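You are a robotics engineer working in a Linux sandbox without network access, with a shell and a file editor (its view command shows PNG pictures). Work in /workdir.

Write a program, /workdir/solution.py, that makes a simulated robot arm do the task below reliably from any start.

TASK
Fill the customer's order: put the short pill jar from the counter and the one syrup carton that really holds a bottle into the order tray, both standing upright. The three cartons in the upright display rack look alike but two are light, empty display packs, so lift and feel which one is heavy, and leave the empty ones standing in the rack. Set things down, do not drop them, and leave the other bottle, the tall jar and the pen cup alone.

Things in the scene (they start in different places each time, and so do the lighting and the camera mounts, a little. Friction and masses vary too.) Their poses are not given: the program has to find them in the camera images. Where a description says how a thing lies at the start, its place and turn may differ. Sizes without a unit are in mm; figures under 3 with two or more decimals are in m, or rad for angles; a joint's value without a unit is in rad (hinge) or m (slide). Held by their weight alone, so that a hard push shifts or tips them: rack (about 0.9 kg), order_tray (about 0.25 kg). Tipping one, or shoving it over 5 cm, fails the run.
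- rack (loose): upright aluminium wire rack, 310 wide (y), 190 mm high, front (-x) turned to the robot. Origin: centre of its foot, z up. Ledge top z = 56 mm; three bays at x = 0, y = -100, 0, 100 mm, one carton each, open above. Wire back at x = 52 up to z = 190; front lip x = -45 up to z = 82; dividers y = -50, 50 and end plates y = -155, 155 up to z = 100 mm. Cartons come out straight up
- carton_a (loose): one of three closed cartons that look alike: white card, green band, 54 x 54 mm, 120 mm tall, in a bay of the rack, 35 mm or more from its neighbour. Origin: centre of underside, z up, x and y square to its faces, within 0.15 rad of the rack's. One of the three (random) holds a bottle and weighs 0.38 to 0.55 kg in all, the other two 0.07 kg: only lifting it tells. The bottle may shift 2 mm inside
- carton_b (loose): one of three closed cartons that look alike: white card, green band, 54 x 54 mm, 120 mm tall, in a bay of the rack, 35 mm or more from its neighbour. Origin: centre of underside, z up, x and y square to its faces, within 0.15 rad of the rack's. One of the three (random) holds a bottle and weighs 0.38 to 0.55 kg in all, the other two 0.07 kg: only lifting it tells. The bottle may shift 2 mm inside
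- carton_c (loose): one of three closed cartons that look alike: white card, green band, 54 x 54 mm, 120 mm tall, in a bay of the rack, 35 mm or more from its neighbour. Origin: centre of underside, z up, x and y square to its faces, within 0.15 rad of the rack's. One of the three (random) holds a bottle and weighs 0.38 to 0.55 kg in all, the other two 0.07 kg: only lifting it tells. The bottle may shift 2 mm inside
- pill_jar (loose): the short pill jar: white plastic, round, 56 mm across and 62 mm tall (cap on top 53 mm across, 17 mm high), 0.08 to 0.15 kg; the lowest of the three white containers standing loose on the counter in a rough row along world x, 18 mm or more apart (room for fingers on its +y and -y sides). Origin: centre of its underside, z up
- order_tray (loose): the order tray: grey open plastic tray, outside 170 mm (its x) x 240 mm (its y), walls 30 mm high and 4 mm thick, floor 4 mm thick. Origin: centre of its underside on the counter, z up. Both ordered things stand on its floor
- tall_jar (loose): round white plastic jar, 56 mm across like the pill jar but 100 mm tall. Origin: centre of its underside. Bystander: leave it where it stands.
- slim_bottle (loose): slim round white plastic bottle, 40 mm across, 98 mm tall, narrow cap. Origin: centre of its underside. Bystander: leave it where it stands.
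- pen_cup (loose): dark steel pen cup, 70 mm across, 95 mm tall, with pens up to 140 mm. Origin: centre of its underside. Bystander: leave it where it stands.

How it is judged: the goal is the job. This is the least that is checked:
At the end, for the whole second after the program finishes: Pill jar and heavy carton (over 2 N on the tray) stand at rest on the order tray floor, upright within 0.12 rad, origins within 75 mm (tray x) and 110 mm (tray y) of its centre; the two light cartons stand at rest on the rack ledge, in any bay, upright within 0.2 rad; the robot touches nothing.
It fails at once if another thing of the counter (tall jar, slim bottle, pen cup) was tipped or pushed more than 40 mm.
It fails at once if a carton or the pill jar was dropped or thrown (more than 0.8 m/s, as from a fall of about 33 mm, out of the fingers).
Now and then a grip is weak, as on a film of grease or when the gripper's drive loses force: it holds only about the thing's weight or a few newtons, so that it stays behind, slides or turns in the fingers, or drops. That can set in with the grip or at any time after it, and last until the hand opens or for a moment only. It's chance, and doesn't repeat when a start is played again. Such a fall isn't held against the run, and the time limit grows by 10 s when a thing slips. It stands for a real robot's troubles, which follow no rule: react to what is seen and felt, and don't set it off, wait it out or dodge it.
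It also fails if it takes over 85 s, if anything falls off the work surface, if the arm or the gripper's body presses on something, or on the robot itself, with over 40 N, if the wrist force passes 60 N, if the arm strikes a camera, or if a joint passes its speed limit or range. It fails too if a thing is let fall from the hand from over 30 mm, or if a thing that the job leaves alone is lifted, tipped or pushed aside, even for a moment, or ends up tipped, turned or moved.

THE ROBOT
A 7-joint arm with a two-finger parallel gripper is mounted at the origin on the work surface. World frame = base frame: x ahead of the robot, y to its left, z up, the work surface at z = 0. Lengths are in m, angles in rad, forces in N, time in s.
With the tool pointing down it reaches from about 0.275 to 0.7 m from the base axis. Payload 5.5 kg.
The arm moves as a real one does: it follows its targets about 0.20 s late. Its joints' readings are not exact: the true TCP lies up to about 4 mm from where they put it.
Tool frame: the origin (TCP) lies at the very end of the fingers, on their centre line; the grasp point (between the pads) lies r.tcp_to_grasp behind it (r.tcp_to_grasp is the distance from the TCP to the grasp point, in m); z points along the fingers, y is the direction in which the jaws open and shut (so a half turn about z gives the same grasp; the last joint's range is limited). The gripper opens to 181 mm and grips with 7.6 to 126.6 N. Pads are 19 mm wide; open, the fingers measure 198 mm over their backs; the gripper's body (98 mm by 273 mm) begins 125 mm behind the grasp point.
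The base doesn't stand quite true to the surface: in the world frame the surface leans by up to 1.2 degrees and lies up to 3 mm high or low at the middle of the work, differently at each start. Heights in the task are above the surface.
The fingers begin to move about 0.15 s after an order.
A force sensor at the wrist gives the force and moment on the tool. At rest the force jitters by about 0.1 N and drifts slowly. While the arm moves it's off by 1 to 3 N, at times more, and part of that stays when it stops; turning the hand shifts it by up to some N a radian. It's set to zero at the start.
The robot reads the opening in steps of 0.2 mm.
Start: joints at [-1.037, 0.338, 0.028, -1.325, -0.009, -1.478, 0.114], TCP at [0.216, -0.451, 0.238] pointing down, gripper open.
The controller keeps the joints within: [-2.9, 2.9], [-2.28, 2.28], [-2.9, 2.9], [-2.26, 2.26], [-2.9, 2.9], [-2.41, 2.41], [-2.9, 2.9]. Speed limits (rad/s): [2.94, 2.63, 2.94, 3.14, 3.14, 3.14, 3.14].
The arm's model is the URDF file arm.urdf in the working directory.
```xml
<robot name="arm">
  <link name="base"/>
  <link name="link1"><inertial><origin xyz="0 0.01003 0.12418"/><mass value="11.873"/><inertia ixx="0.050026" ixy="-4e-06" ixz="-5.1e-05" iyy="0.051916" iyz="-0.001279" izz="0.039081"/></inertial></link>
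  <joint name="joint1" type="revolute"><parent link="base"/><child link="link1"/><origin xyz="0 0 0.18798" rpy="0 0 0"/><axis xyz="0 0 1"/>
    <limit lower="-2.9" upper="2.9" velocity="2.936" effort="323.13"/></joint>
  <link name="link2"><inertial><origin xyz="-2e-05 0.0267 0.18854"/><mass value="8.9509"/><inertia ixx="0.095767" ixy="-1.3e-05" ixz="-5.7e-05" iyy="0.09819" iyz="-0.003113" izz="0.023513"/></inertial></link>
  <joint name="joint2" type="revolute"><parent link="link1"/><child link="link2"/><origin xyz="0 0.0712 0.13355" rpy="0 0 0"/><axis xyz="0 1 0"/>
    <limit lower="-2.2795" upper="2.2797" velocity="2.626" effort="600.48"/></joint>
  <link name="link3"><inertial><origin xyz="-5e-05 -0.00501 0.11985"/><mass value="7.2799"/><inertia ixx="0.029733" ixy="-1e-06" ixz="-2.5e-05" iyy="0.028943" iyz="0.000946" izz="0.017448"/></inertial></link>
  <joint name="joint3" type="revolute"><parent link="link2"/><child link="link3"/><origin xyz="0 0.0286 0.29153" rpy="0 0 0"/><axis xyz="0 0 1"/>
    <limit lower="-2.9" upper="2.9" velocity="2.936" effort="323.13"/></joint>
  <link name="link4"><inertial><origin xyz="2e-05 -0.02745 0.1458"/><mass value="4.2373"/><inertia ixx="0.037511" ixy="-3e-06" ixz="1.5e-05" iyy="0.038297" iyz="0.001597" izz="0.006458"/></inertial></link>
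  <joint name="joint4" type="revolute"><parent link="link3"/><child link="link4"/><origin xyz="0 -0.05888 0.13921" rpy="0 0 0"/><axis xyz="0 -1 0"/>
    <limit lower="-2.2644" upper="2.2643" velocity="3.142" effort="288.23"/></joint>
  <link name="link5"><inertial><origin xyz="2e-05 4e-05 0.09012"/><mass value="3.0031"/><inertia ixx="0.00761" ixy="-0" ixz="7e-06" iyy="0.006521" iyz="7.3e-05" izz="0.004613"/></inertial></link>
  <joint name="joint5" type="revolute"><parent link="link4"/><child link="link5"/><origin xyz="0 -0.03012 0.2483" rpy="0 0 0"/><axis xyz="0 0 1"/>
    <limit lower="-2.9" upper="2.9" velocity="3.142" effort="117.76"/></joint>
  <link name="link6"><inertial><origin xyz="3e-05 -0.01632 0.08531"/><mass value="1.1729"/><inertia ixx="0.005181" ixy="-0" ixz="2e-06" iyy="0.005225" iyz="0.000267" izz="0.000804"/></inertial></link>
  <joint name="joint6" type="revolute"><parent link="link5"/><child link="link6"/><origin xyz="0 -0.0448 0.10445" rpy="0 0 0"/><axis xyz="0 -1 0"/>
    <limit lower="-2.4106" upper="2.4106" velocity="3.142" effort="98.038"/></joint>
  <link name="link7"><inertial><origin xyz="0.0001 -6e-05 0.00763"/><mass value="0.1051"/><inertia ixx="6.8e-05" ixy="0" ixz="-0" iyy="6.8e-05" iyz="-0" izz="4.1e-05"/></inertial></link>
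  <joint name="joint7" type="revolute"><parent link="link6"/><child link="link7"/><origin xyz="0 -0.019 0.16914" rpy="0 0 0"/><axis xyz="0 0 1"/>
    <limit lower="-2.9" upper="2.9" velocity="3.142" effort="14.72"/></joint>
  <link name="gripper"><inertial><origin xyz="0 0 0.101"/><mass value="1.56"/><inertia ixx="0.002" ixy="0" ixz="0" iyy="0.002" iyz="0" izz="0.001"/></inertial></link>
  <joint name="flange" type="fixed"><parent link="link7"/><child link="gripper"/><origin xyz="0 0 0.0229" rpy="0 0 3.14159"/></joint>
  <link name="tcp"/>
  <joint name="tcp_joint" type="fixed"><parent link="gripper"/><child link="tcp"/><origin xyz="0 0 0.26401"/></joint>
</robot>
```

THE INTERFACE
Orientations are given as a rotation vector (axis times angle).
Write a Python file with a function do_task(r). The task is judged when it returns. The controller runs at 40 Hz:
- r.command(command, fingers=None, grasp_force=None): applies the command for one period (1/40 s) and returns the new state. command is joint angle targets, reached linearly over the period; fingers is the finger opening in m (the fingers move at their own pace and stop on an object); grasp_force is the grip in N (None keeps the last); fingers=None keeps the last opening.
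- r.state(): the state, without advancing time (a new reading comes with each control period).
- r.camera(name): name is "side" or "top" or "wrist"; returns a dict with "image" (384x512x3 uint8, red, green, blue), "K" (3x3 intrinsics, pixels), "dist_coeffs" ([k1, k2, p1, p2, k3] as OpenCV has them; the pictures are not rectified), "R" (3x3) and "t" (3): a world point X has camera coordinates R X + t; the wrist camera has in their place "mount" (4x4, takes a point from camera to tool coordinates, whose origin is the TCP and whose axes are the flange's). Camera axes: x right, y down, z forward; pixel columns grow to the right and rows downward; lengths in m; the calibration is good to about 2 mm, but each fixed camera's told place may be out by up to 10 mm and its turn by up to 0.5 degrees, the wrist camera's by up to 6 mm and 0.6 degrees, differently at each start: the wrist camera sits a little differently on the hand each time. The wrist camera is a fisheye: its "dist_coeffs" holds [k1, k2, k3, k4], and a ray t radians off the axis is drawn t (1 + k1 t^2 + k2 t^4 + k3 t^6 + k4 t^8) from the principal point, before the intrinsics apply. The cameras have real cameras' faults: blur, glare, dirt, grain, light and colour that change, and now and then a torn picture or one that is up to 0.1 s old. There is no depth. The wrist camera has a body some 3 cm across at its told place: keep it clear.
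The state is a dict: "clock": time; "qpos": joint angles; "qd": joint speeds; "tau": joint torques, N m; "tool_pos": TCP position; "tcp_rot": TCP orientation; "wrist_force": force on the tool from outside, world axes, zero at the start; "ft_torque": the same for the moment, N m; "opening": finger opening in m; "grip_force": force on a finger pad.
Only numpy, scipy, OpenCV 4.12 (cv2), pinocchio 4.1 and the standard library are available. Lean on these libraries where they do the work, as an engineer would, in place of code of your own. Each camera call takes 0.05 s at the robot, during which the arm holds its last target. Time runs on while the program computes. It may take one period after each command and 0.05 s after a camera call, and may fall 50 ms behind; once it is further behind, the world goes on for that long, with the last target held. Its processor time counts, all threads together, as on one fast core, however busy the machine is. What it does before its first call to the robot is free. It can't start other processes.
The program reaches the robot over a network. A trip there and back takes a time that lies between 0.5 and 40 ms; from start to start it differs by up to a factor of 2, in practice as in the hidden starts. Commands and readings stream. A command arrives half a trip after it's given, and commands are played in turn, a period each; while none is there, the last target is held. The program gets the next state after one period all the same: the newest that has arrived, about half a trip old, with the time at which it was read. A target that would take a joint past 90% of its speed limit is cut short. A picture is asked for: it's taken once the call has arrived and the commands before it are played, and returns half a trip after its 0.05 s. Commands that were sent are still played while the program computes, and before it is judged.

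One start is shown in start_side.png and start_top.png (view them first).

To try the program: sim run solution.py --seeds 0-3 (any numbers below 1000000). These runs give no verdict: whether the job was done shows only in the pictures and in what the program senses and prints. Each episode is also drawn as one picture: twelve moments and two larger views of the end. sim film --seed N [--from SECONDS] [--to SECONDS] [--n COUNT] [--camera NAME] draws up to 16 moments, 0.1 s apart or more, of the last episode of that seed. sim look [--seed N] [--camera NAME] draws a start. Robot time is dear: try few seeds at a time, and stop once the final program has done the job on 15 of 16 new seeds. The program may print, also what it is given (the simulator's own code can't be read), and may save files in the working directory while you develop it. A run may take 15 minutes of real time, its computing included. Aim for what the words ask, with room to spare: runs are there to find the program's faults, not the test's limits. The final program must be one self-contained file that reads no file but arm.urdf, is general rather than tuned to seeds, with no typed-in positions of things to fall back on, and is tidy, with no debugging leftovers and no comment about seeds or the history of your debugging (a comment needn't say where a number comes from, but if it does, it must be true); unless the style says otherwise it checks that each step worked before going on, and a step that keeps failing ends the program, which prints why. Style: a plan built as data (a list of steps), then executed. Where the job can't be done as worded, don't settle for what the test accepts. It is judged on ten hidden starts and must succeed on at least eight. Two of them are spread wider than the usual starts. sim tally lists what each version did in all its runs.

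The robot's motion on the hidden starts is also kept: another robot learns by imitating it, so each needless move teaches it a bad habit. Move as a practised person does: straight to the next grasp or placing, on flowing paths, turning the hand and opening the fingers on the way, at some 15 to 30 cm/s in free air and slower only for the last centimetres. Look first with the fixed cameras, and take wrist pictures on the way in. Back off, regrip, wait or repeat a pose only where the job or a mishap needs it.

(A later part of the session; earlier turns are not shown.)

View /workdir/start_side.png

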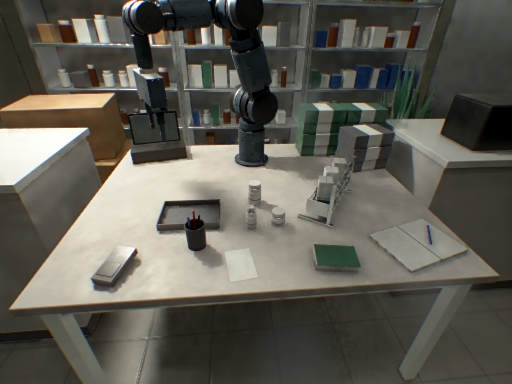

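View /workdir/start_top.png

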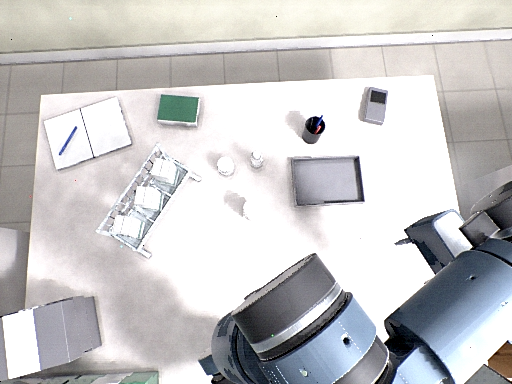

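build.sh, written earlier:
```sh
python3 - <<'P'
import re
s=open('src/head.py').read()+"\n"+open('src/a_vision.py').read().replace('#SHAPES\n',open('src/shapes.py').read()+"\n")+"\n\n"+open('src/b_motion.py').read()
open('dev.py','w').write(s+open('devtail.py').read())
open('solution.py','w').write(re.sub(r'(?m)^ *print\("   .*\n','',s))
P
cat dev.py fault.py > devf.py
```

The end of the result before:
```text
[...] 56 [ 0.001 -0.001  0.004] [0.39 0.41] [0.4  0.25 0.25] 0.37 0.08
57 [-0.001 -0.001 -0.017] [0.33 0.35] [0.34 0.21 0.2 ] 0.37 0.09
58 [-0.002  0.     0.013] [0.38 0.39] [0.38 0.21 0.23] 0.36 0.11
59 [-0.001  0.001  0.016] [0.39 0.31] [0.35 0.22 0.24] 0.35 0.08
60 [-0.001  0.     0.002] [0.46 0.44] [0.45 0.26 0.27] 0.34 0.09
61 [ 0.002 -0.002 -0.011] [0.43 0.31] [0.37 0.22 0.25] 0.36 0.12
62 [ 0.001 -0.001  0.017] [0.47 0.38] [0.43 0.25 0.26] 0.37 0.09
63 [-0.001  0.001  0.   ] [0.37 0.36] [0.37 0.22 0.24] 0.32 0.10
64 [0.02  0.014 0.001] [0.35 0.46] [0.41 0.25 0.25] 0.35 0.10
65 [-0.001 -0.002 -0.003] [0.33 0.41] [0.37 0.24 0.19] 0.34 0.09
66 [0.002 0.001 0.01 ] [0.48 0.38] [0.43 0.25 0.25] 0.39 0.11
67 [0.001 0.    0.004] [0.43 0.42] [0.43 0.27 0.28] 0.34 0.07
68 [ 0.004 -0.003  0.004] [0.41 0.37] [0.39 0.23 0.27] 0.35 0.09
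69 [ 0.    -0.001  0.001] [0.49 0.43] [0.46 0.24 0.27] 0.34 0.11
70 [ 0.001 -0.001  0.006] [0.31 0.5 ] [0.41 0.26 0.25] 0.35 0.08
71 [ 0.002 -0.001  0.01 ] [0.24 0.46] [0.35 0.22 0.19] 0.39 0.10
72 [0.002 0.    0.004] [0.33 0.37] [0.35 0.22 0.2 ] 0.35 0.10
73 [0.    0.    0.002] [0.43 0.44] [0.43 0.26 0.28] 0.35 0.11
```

```bash
cd /workdir && python3 - <<'E'
from ed import Ed
with Ed('src/a_vision.py') as e:
    e.rep('''        place = self.find(views, FULL_RACK, 0.012, np.arange(-12, 13) * 0.09, share=0.2, keep=4)[0]
        self.adopt("rack", "counter", FULL_RACK, place, 0.012, 0.03)
        quality["rack"]''','''        self.find_rack()
        quality["rack"]''')
    e.rep('''    def find_in_bay(self''','''    def find_rack(self):
        """Place the rack. Its bays look alike, so the places one bay to either side are tried too."""
        def quality(place):
            self.adopt("rack", "counter", FULL_RACK, place, 0.012, 0.03)
            return sum(self.fuse(view, "rack", least=np.inf) for view in self.views)

        found = self.find(self.views, FULL_RACK, 0.012, np.arange(-12, 13) * 0.09, share=0.15, keep=4)[0]
        sideways = pose(yaw=found[2])[:3, 1]
        best = max((found + y * sideways for y in BAYS.values()), key=quality)
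        self.adopt("rack", "counter", FULL_RACK, best, 0.012, 0.03)

    def find_in_bay(self''')
E
sh build.sh; cat > tv2.py <<'E'
from tv import *
from multiprocessing import Pool
def one(f):
    d=pickle.load(open(f,'rb')); t=time.process_time(); sc=S.Scene(d,np.eye(4))
    try: q=sc.survey()
    except S.Mishap as e: return str(e),np.zeros((294,476,3),np.uint8),np.zeros((252,486,3),np.uint8)
    t=time.process_time()-t
    Q=np.array([[sc.fuse(v,n,least=np.inf) for v in sc.views] for n in ('rack','tray','cup',*S.CARTONS,*S.JARS)])
    return ' '.join(['%.2fs'%t,str(Q[:,0].round(2)),str(Q[:,1].round(2)),str(np.array([S.yaw_of(sc.local[c]) for c in S.CARTONS]).round(2))]),overlay(sc,sc.views[0],d['top'][0]['image'],(70,410,80,290),1.4),overlay(sc,sc.views[1],d['side'][0]['image'],(120,390,130,270),1.8)
if __name__=='__main__':
    R=Pool(4).map(one,sorted(glob.glob('data/p_*')))
    for i,r in enumerate(R):
        print(i,r[0]); cv2.putText(r[1],str(i),(5,20),0,.7,(0,0,255),2); cv2.putText(r[2],str(i),(5,20),0,.7,(0,0,255),2)
    for k in range(3):
        cv2.imwrite('pics/t%d.png'%k,tile([r[1] for r in R[25*k:25*k+25]],4)); cv2.imwrite('pics/s%d.png'%k,tile([r[2] for r in R[25*k:25*k+25]],4))
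E
python3 tv2.py
```

View /workdir/pics/s1.png

View /workdir/pics/s2.png

```text
0 1.75s [0.42 0.63 0.77 0.41 0.51 0.51 0.58 0.53 0.42] [0.42 0.76 0.65 0.48 0.42 0.44 0.45 0.43 0.33] [0.45 0.22 0.32]
1 1.71s [0.46 0.64 0.76 0.52 0.46 0.4  0.37 0.47 0.31] [0.35 0.75 0.7  0.52 0.53 0.49 0.33 0.26 0.37] [0.25 0.32 0.57]
2 1.62s [0.43 0.59 0.73 0.49 0.48 0.48 0.57 0.4  0.35] [0.41 0.72 0.63 0.56 0.56 0.54 0.39 0.38 0.41] [0.33 0.43 0.44]
3 1.58s [0.47 0.7  0.78 0.47 0.47 0.53 0.43 0.5  0.37] [0.5  0.68 0.74 0.46 0.46 0.51 0.42 0.43 0.44] [0.36 0.42 0.32]
4 1.57s [0.4  0.6  0.76 0.51 0.53 0.64 0.42 0.39 0.31] [0.36 0.76 0.48 0.4  0.3  0.43 0.33 0.42 0.45] [0.32 0.37 0.36]
5 1.61s [0.34 0.66 0.73 0.53 0.49 0.55 0.34 0.37 0.45] [0.44 0.84 0.65 0.37 0.3  0.38 0.54 0.3  0.34] [0.34 0.49 0.46]
6 1.65s [0.47 0.72 0.74 0.5  0.59 0.52 0.54 0.43 0.38] [0.43 0.76 0.67 0.52 0.57 0.46 0.35 0.36 0.34] [0.3  0.31 0.48]
7 1.65s [0.42 0.64 0.75 0.46 0.44 0.55 0.48 0.38 0.39] [0.42 0.73 0.65 0.55 0.48 0.52 0.34 0.35 0.3 ] [0.47 0.34 0.38]
8 1.71s [0.33 0.63 0.75 0.22 0.4  0.47 0.39 0.48 0.37] [0.38 0.8  0.68 0.43 0.41 0.36 0.47 0.41 0.46] [0.03 0.28 0.4 ]
9 1.59s [0.34 0.61 0.75 0.38 0.48 0.41 0.18 0.18 0.2 ] [0.45 0.81 0.74 0.59 0.61 0.51 0.4  0.4  0.41] [0.5  0.28 0.49]
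10 1.69s [0.43 0.66 0.81 0.55 0.64 0.57 0.54 0.47 0.43] [0.45 0.75 0.68 0.48 0.39 0.46 0.4  0.42 0.45] [0.51 0.37 0.5 ]
11 1.53s [0.27 0.4  0.77 0.18 0.28 0.42 0.01 0.   0.  ] [0.36 0.73 0.66 0.39 0.27 0.33 0.39 0.43 0.4 ] [0.27 0.35 0.43]
12 1.62s [0.38 0.72 0.71 0.52 0.46 0.58 0.55 0.45 0.36] [0.38 0.67 0.68 0.51 0.45 0.42 0.34 0.39 0.3 ] [0.28 0.39 0.4 ]
13 1.67s [0.39 0.75 0.74 0.52 0.43 0.51 0.47 0.34 0.37] [0.41 0.77 0.69 0.55 0.39 0.51 0.34 0.39 0.2 ] [0.27 0.46 0.39]
14 1.58s [0.42 0.54 0.7  0.48 0.54 0.61 0.51 0.4  0.4 ] [0.42 0.76 0.66 0.45 0.46 0.61 0.33 0.31 0.24] [0.43 0.24 0.4 ]
15 1.63s [0.38 0.65 0.67 0.53 0.52 0.59 0.47 0.43 0.38] [0.39 0.71 0.63 0.46 0.47 0.4  0.35 0.37 0.34] [0.35 0.48 0.48]
16 1.58s [0.35 0.76 0.72 0.48 0.52 0.52 0.51 0.39 0.36] [0.35 0.71 0.59 0.65 0.5  0.58 0.44 0.37 0.26] [0.51 0.43 0.51]
17 1.51s [0.42 0.75 0.82 0.51 0.5  0.6  0.46 0.44 0.37] [0.41 0.78 0.62 0.55 0.34 0.37 0.35 0.37 0.36] [0.45 0.45 0.32]
18 1.54s [0.39 0.58 0.8  0.45 0.51 0.58 0.39 0.43 0.57] [0.41 0.8  0.6  0.47 0.38 0.46 0.46 0.48 0.36] [0.37 0.46 0.33]
19 1.52s [0.38 0.76 0.7  0.52 0.58 0.6  0.51 0.52 0.35] [0.36 0.82 0.69 0.56 0.48 0.5  0.42 0.46 0.37] [0.39 0.36 0.41]
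20 1.50s [0.32 0.66 0.77 0.44 0.37 0.42 0.51 0.41 0.35] [0.39 0.69 0.71 0.54 0.39 0.35 0.39 0.4  0.45] [0.55 0.33 0.51]
21 1.56s [0.43 0.56 0.78 0.4  0.48 0.58 0.44 0.34 0.37] [0.37 0.71 0.7  0.49 0.38 0.47 0.24 0.28 0.36] [0.26 0.39 0.45]
22 1.62s [0.45 0.55 0.76 0.43 0.43 0.42 0.52 0.44 0.37] [0.4  0.67 0.69 0.45 0.52 0.39 0.33 0.31 0.35] [0.46 0.27 0.47]
23 1.56s [0.42 0.64 0.62 0.56 0.56 0.54 0.55 0.56 0.35] [0.41 0.7  0.68 0.55 0.5  0.52 0.41 0.35 0.32] [0.33 0.36 0.37]
24 1.68s [0.43 0.72 0.76 0.47 0.49 0.53 0.37 0.36 0.29] [0.44 0.78 0.7  0.53 0.55 0.44 0.29 0.35 0.37] [0.43 0.44 0.39]
25 1.53s [0.39 0.66 0.73 0.56 0.64 0.65 0.37 0.36 0.37] [0.4  0.72 0.68 0.54 0.51 0.51 0.37 0.26 0.31] [0.37 0.32 0.31]
26 1.67s [0.4  0.74 0.79 0.54 0.57 0.62 0.54 0.5  0.49] [0.35 0.8  0.73 0.46 0.42 0.49 0.45 0.4  0.46] [0.39 0.36 0.51]
27 1.52s [0.38 0.64 0.72 0.5  0.53 0.63 0.54 0.48 0.35] [0.4  0.8  0.65 0.5  0.53 0.49 0.34 0.48 0.36] [0.43 0.4  0.32]
28 1.56s [0.43 0.71 0.72 0.46 0.54 0.56 0.44 0.41 0.47] [0.39 0.78 0.62 0.49 0.44 0.45 0.34 0.36 0.39] [0.5  0.51 0.41]
29 1.62s [0.43 0.56 0.73 0.54 0.55 0.53 0.51 0.35 0.41] [0.41 0.75 0.71 0.47 0.37 0.46 0.36 0.1  0.25] [0.29 0.39 0.51]
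30 1.53s [0.41 0.59 0.76 0.37 0.42 0.44 0.6  0.46 0.31] [0.37 0.76 0.67 0.6  0.52 0.45 0.33 0.36 0.3 ] [0.33 0.25 0.34]
31 1.60s [0.42 0.62 0.66 0.52 0.58 0.55 0.49 0.43 0.37] [0.36 0.58 0.49 0.45 0.37 0.33 0.19 0.27 0.24] [0.35 0.4  0.36]
32 1.58s [0.41 0.57 0.72 0.43 0.52 0.53 0.51 0.5  0.34] [0.34 0.72 0.63 0.41 0.37 0.46 0.24 0.26 0.34] [0.43 0.48 0.43]
33 1.71s [0.4  0.57 0.74 0.51 0.52 0.63 0.45 0.42 0.38] [0.42 0.81 0.65 0.55 0.4  0.5  0.31 0.41 0.41] [0.51 0.48 0.44]
34 1.52s [0.4  0.79 0.69 0.54 0.52 0.55 0.56 0.51 0.34] [0.4  0.71 0.69 0.49 0.43 0.46 0.38 0.43 0.39] [0.39 0.48 0.29]
35 1.56s [0.37 0.68 0.79 0.56 0.57 0.64 0.36 0.35 0.37] [0.41 0.84 0.71 0.54 0.47 0.46 0.43 0.48 0.37] [0.42 0.32 0.28]
36 1.76s [0.39 0.64 0.76 0.54 0.49 0.43 0.51 0.46 0.45] [0.39 0.71 0.56 0.54 0.44 0.53 0.31 0.44 0.3 ] [0.44 0.54 0.47]
37 1.61s [0.44 0.67 0.68 0.51 0.53 0.57 0.44 0.43 0.41] [0.41 0.69 0.71 0.49 0.42 0.44 0.44 0.36 0.22] [0.28 0.45 0.49]
38 1.59s [0.42 0.79 0.7  0.51 0.53 0.57 0.44 0.39 0.26] [0.42 0.73 0.66 0.57 0.51 0.37 0.36 0.39 0.28] [0.27 0.32 0.39]
39 1.64s [0.35 0.56 0.73 0.45 0.45 0.41 0.45 0.48 0.42] [0.42 0.8  0.66 0.5  0.51 0.53 0.42 0.35 0.27] [0.39 0.34 0.45]
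40 1.56s [0.45 0.62 0.77 0.47 0.48 0.47 0.36 0.37 0.31] [0.38 0.63 0.68 0.5  0.53 0.53 0.3  0.28 0.24] [0.34 0.32 0.4 ]
41 1.59s [0.47 0.63 0.71 0.44 0.44 0.41 0.48 0.51 0.41] [0.46 0.77 0.6  0.59 0.49 0.43 0.39 0.31 0.3 ] [0.3  0.41 0.39]
42 1.73s [0.38 0.63 0.75 0.57 0.56 0.6  0.44 0.37 0.4 ] [0.39 0.78 0.69 0.53 0.48 0.43 0.37 0.44 0.35] [0.44 0.41 0.48]
43 1.57s [0.42 0.68 0.77 0.5  0.52 0.5  0.32 0.35 0.45] [0.41 0.77 0.7  0.59 0.55 0.37 0.51 0.44 0.35] [0.33 0.29 0.32]
44 1.58s [0.37 0.55 0.74 0.48 0.56 0.61 0.54 0.56 0.35] [0.45 0.72 0.68 0.51 0.5  0.5  0.41 0.38 0.33] [0.51 0.33 0.47]
45 1.50s [0.38 0.69 0.77 0.49 0.5  0.47 0.5  0.44 0.39] [0.42 0.74 0.72 0.57 0.38 0.38 0.38 0.41 0.35] [0.32 0.51 0.39]
46 1.58s [0.45 0.62 0.7  0.39 0.42 0.44 0.49 0.51 0.39] [0.49 0.73 0.64 0.49 0.53 0.52 0.4  0.38 0.31] [0.4  0.31 0.43]
47 1.68s [0.4  0.68 0.73 0.41 0.47 0.44 0.49 0.53 0.37] [0.37 0.76 0.69 0.67 0.51 0.51 0.38 0.37 0.33] [0.45 0.45 0.34]
48 1.56s [0.42 0.61 0.68 0.46 0.48 0.42 0.56 0.47 0.4 ] [0.36 0.69 0.71 0.48 0.5  0.44 0.37 0.4  0.27] [0.51 0.48 0.3 ]
49 1.59s [0.39 0.61 0.7  0.55 0.5  0.5  0.45 0.47 0.33] [0.36 0.69 0.64 0.45 0.43 0.36 0.29 0.18 0.27] [0.28 0.42 0.38]
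50 1.58s [0.45 0.53 0.74 0.48 0.42 0.51 0.52 0.56 0.34] [0.37 0.69 0.69 0.54 0.54 0.45 0.39 0.37 0.3 ] [0.45 0.28 0.35]
51 1.63s [0.47 0.7  0.65 0.53 0.55 0.58 0.51 0.56 0.4 ] [0.39 0.7  0.71 0.5  0.43 0.46 0.29 0.31 0.34] [0.52 0.48 0.36]
52 1.70s [0.42 0.58 0.66 0.51 0.6  0.62 0.5  0.61 0.4 ] [0.35 0.64 0.66 0.46 0.44 0.42 0.34 0.3  0.27] [0.51 0.35 0.34]
53 1.61s [0.38 0.66 0.76 0.51 0.66 0.64 0.55 0.52 0.38] [0.48 0.79 0.65 0.56 0.42 0.41 0.47 0.48 0.43] [0.36 0.24 0.28]
54 1.63s [0.44 0.7  0.7  0.55 0.54 0.47 0.42 0.53 0.38] [0.41 0.75 0.67 0.58 0.48 0.48 0.4  0.37 0.29] [0.51 0.29 0.46]
55 1.63s [0.41 0.63 0.71 0.54 0.55 0.58 0.47 0.37 0.36] [0.39 0.71 0.67 0.54 0.36 0.61 0.34 0.38 0.28] [0.26 0.45 0.44]
56 1.56s [0.42 0.7  0.81 0.48 0.5  0.45 0.35 0.42 0.23] [0.47 0.79 0.74 0.57 0.41 0.41 0.37 0.39 0.4 ] [0.39 0.47 0.47]
57 1.66s [0.34 0.73 0.7  0.47 0.44 0.5  0.31 0.37 0.46] [0.36 0.8  0.69 0.41 0.44 0.44 0.35 0.48 0.33] [0.34 0.43 0.52]
58 1.77s [0.36 0.63 0.8  0.59 0.54 0.63 0.56 0.49 0.45] [0.38 0.71 0.65 0.48 0.45 0.49 0.43 0.4  0.3 ] [0.3  0.47 0.42]
59 1.56s [0.41 0.5  0.77 0.45 0.46 0.4  0.45 0.52 0.37] [0.34 0.74 0.68 0.5  0.52 0.49 0.43 0.32 0.3 ] [0.34 0.38 0.41]
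60 1.60s [0.47 0.6  0.71 0.46 0.46 0.47 0.51 0.44 0.44] [0.43 0.76 0.74 0.4  0.48 0.54 0.4  0.3  0.3 ] [0.4  0.19 0.38]
61 1.69s [0.41 0.61 0.67 0.48 0.47 0.63 0.41 0.39 0.34] [0.33 0.61 0.59 0.38 0.32 0.41 0.25 0.24 0.23] [0.33 0.27 0.27]
62 1.65s [0.48 0.59 0.77 0.48 0.49 0.4  0.52 0.51 0.44] [0.38 0.62 0.6  0.5  0.47 0.54 0.38 0.32 0.23] [0.35 0.34 0.41]
63 1.68s [0.37 0.6  0.64 0.42 0.58 0.59 0.16 0.18 0.14] [0.38 0.7  0.71 0.54 0.37 0.56 0.42 0.38 0.4 ] [0.28 0.27 0.35]
64 1.50s [0.43 0.66 0.78 0.49 0.6  0.6  0.54 0.46 0.4 ] [0.46 0.83 0.65 0.54 0.35 0.48 0.44 0.46 0.37] [0.45 0.32 0.38]
65 1.51s [0.32 0.53 0.67 0.37 0.36 0.35 0.5  0.38 0.33] [0.42 0.74 0.65 0.55 0.38 0.44 0.4  0.31 0.2 ] [0.41 0.41 0.45]
66 1.76s [0.5  0.56 0.73 0.49 0.37 0.51 0.42 0.42 0.4 ] [0.39 0.73 0.59 0.61 0.46 0.45 0.41 0.3  0.25] [0.41 0.24 0.32]
67 2.19s [0.42 0.69 0.71 0.52 0.58 0.74 0.43 0.33 0.31] [0.45 0.81 0.71 0.51 0.52 0.55 0.31 0.43 0.41] [0.47 0.48 0.32]
68 1.65s [0.42 0.72 0.76 0.4  0.51 0.47 0.5  0.41 0.41] [0.4  0.83 0.72 0.56 0.54 0.5  0.48 0.46 0.33] [0.3  0.34 0.34]
69 1.72s [0.48 0.64 0.72 0.54 0.57 0.59 0.43 0.47 0.36] [0.42 0.71 0.67 0.34 0.37 0.43 0.3  0.3  0.3 ] [0.34 0.35 0.45]
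70 1.64s [0.32 0.57 0.73 0.5  0.52 0.5  0.53 0.48 0.38] [0.5  0.77 0.64 0.5  0.47 0.34 0.52 0.47 0.37] [0.49 0.32 0.35]
71 1.60s [0.26 0.59 0.77 0.35 0.4  0.47 0.11 0.3  0.1 ] [0.48 0.75 0.58 0.53 0.41 0.39 0.41 0.53 0.44] [0.47 0.36 0.29]
72 1.64s [0.32 0.52 0.79 0.36 0.36 0.4  0.   0.   0.  ] [0.38 0.75 0.67 0.38 0.28 0.33 0.22 0.42 0.36] [0.22 0.36 0.45]
73 1.66s [0.41 0.56 0.73 0.53 0.53 0.64 0.49 0.4  0.41] [0.48 0.75 0.7  0.49 0.49 0.54 0.5  0.46 0.45] [0.45 0.47 0.29]
```

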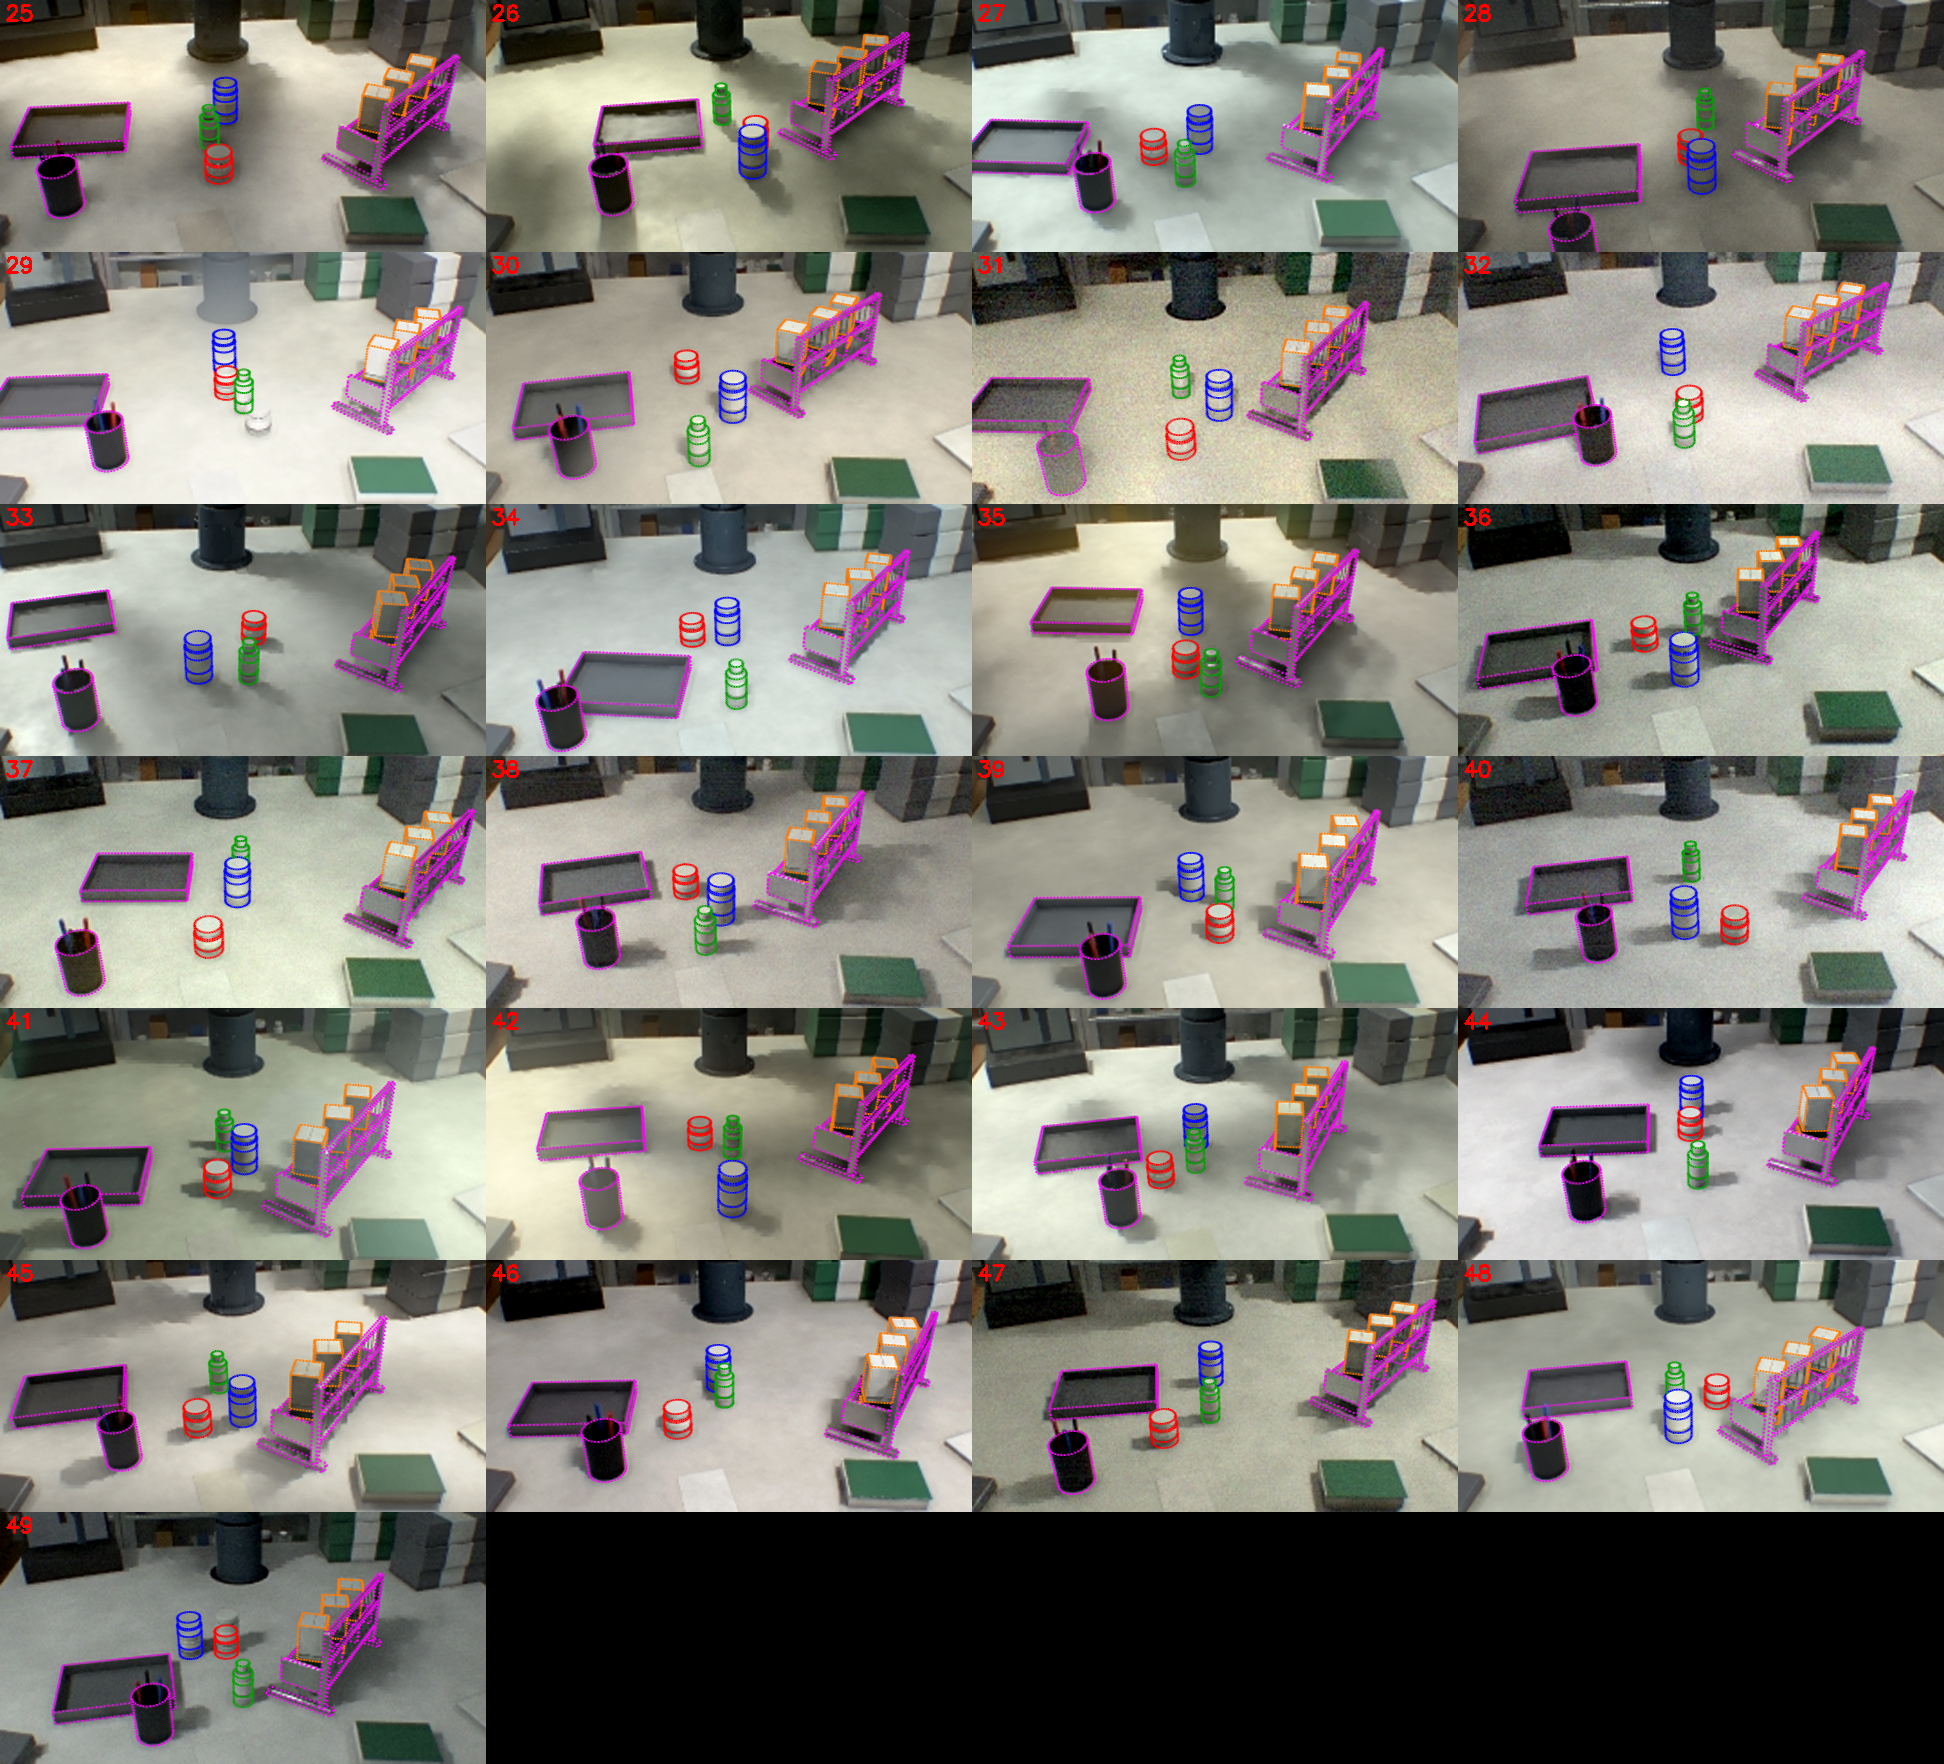

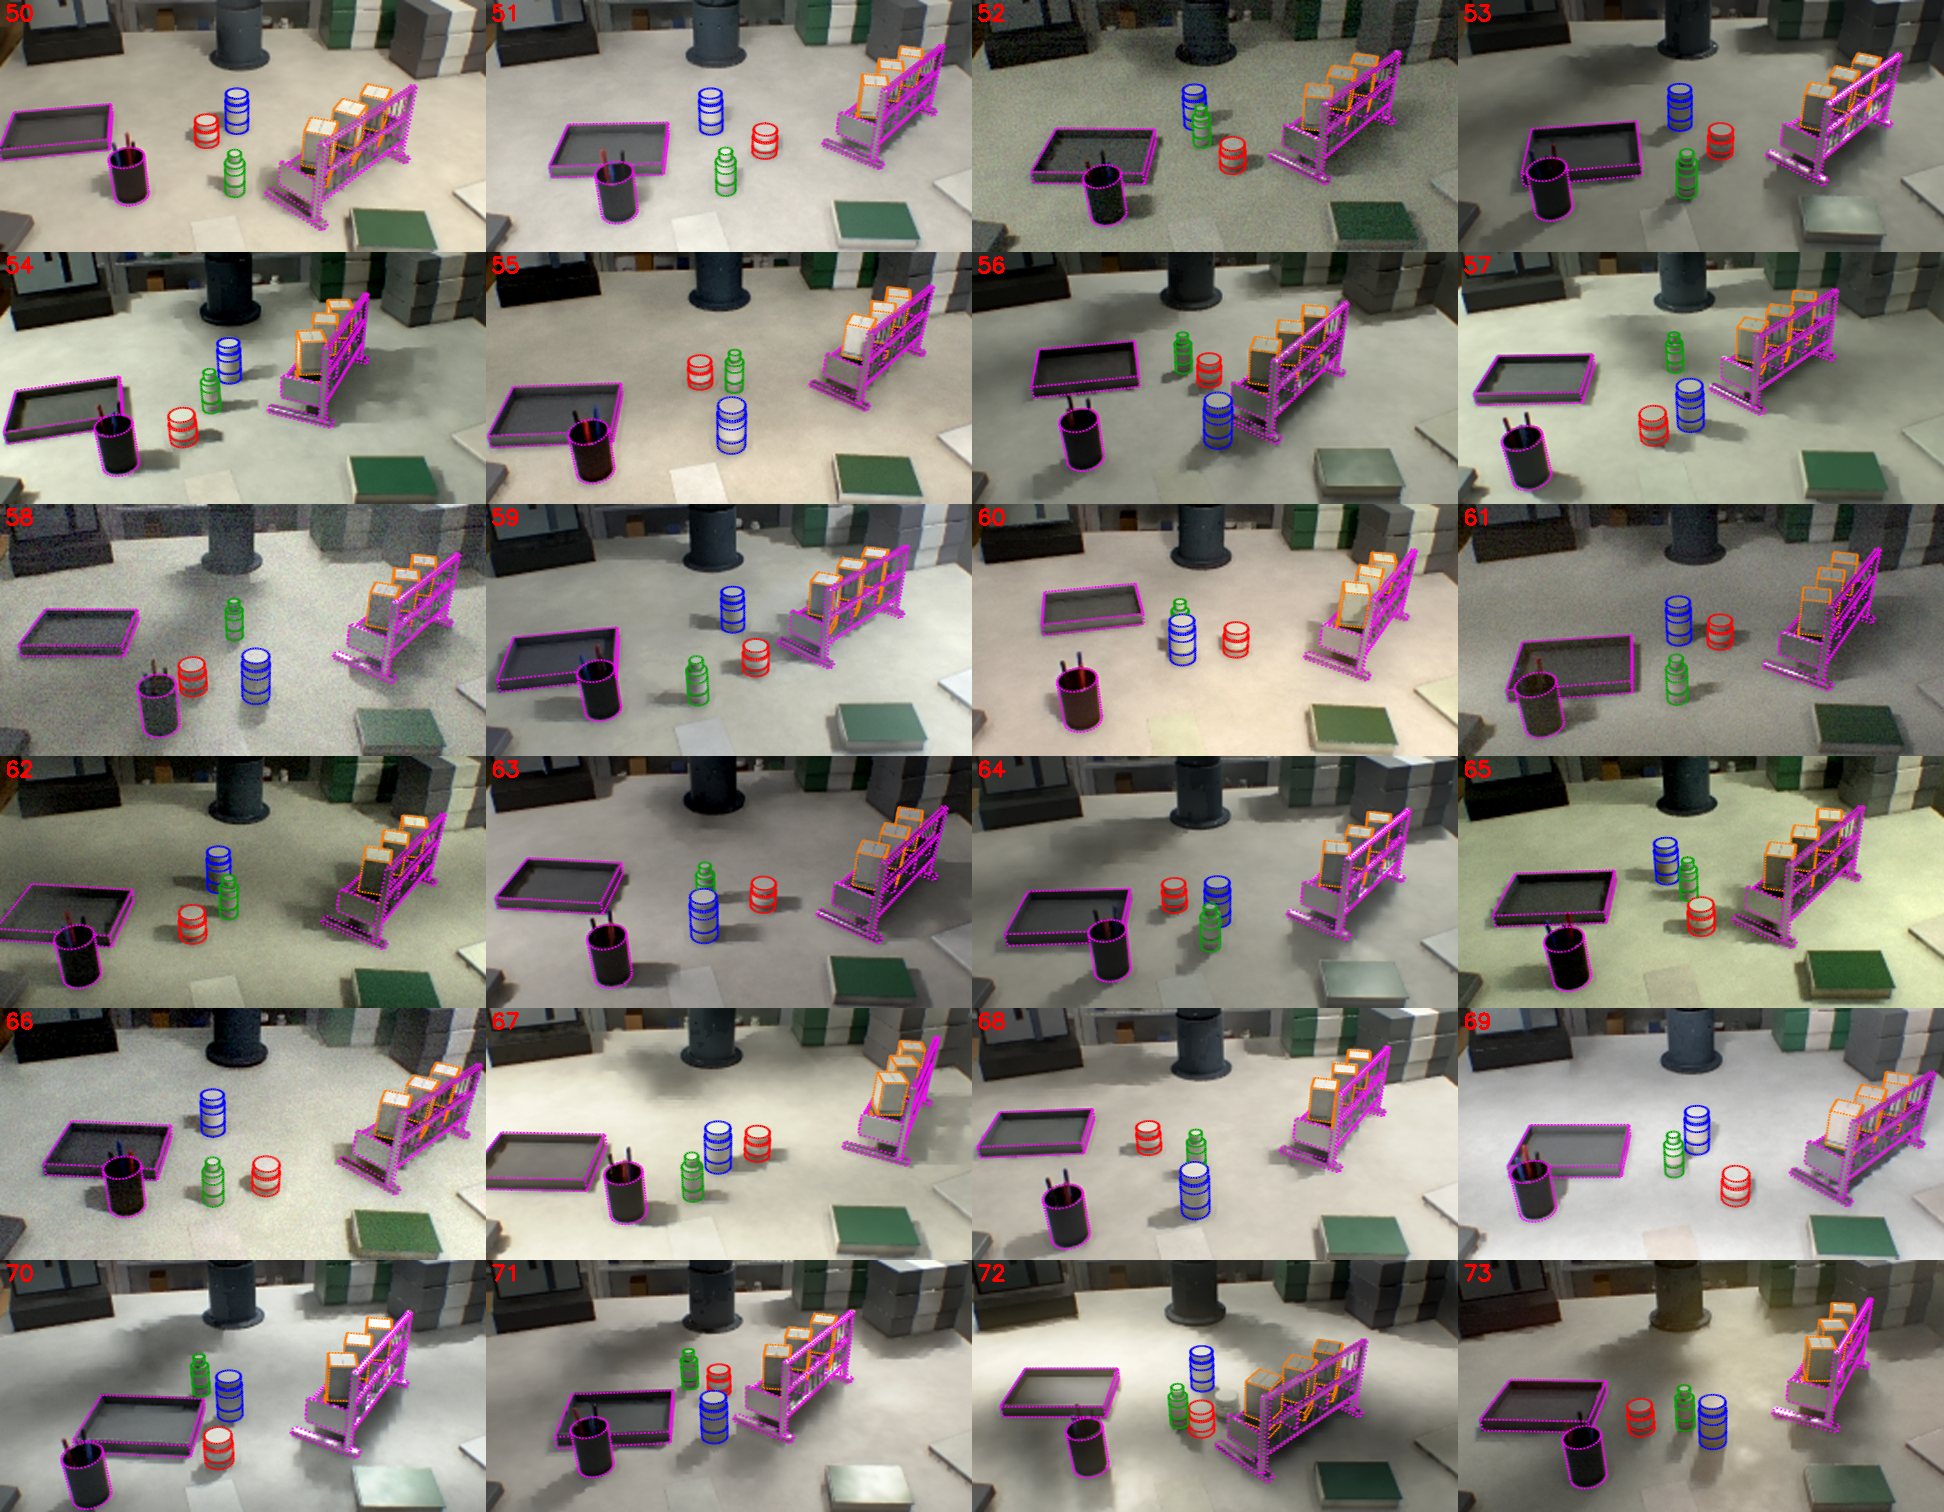

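```bash
cd /workdir && cat > tj3.py <<'E'
from tv import *
import itertools,inspect,textwrap
src=textwrap.dedent(inspect.getsource(S.Scene.best_row)).replace("    best = max(","    self.options=options; self.table=[(total(c),[o[i][:2] for o,i in zip(options,c)]) for c in itertools.product(*[range(len(o)) for o in options])]\n    best = max(")
exec(src,S.__dict__); S.Scene.best_row=S.best_row
F=sorted(glob.glob('data/p_*')); I=[]
for i in map(int,sys.argv[1:]):
    d=pickle.load(open(F[i],'rb')); sc=S.Scene(d,np.eye(4)); sc.survey()
    print(i); [print(o[:,:2].tolist()) for o in np.round(sc.options,3)]
    for t in sorted(sc.table,key=lambda x:-x[0])[:6]: print('  %.0f'%t[0],np.ravel(t[1]))
    for names in (list(S.JARS),['cup']): I+=[overlay(sc,sc.views[0],d['top'][0]['image'],(200,320,110,230),4,names),overlay(sc,sc.views[1],d['side'][0]['image'],(190,310,140,260),4,names)]
cv2.imwrite('pics/z.png',tile(I,4))
E
python3 tj3.py 29 49 72
```

View /workdir/pics/z.png

```text
29
[[0.48, -0.048], [0.634, 0.008], [0.36, -0.042], [0.622, 0.008], [0.646, 0.004], [0.358, -0.03], [0.376, -0.042]]
[[0.474, -0.048], [0.358, -0.04], [0.46, -0.044], [0.628, 0.008], [0.374, -0.042], [0.486, -0.05], [0.606, 0.008]]
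[[0.548, -0.014], [0.35, -0.036], [0.364, -0.038], [0.644, 0.004], [0.508, -0.01], [0.458, -0.046], [0.534, -0.014]]
  155 [ 0.48  -0.048  0.358 -0.04   0.548 -0.014]
  154 [ 0.634  0.008  0.474 -0.048  0.548 -0.014]
  151 [ 0.634  0.008  0.358 -0.04   0.548 -0.014]
  145 [ 0.36  -0.042  0.474 -0.048  0.548 -0.014]
  143 [ 0.634  0.008  0.474 -0.048  0.35  -0.036]
  140 [ 0.48  -0.048  0.358 -0.04   0.644  0.004]
49
[[0.468, -0.072], [0.464, -0.16], [0.426, -0.114], [0.45, -0.158], [0.456, -0.066], [0.416, -0.01], [0.408, 0.008]]
[[0.462, -0.068], [0.462, -0.158], [0.45, -0.064], [0.656, -0.054], [0.426, -0.114], [0.682, -0.144], [0.45, -0.156]]
[[0.664, -0.048], [0.44, -0.056], [0.416, -0.112], [0.458, -0.154], [0.39, 0.012], [0.65, -0.046], [0.462, -0.166]]
  137 [ 0.468 -0.072  0.462 -0.158  0.664 -0.048]
  137 [ 0.464 -0.16   0.462 -0.068  0.664 -0.048]
  123 [ 0.468 -0.072  0.462 -0.158  0.65  -0.046]
  123 [ 0.468 -0.072  0.462 -0.158  0.416 -0.112]
  123 [ 0.464 -0.16   0.462 -0.068  0.65  -0.046]
  123 [ 0.464 -0.16   0.462 -0.068  0.416 -0.112]
72
[[0.332, -0.518], [0.358, -0.024], [0.604, -0.05], [0.348, -0.518], [0.582, -0.05], [0.438, -0.032], [0.37, -0.026]]
[[0.426, -0.03], [0.414, -0.03], [0.39, -0.028], [0.426, -0.642], [0.43, -0.658], [0.424, -0.63], [0.438, -0.03]]
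[[0.582, -0.098], [0.6, -0.098], [0.614, -0.098], [0.57, -0.098], [0.424, -0.662], [0.628, -0.1], [0.418, -0.64]]
  55 [ 0.604 -0.05   0.426 -0.03   0.57  -0.098]
  52 [ 0.582 -0.05   0.426 -0.03   0.628 -0.1  ]
  52 [ 0.604 -0.05   0.426 -0.03   0.628 -0.1  ]
  50 [ 0.604 -0.05   0.414 -0.03   0.57  -0.098]
  48 [ 0.604 -0.05   0.39  -0.028  0.57  -0.098]
  47 [ 0.582 -0.05   0.414 -0.03   0.628 -0.1  ]
```

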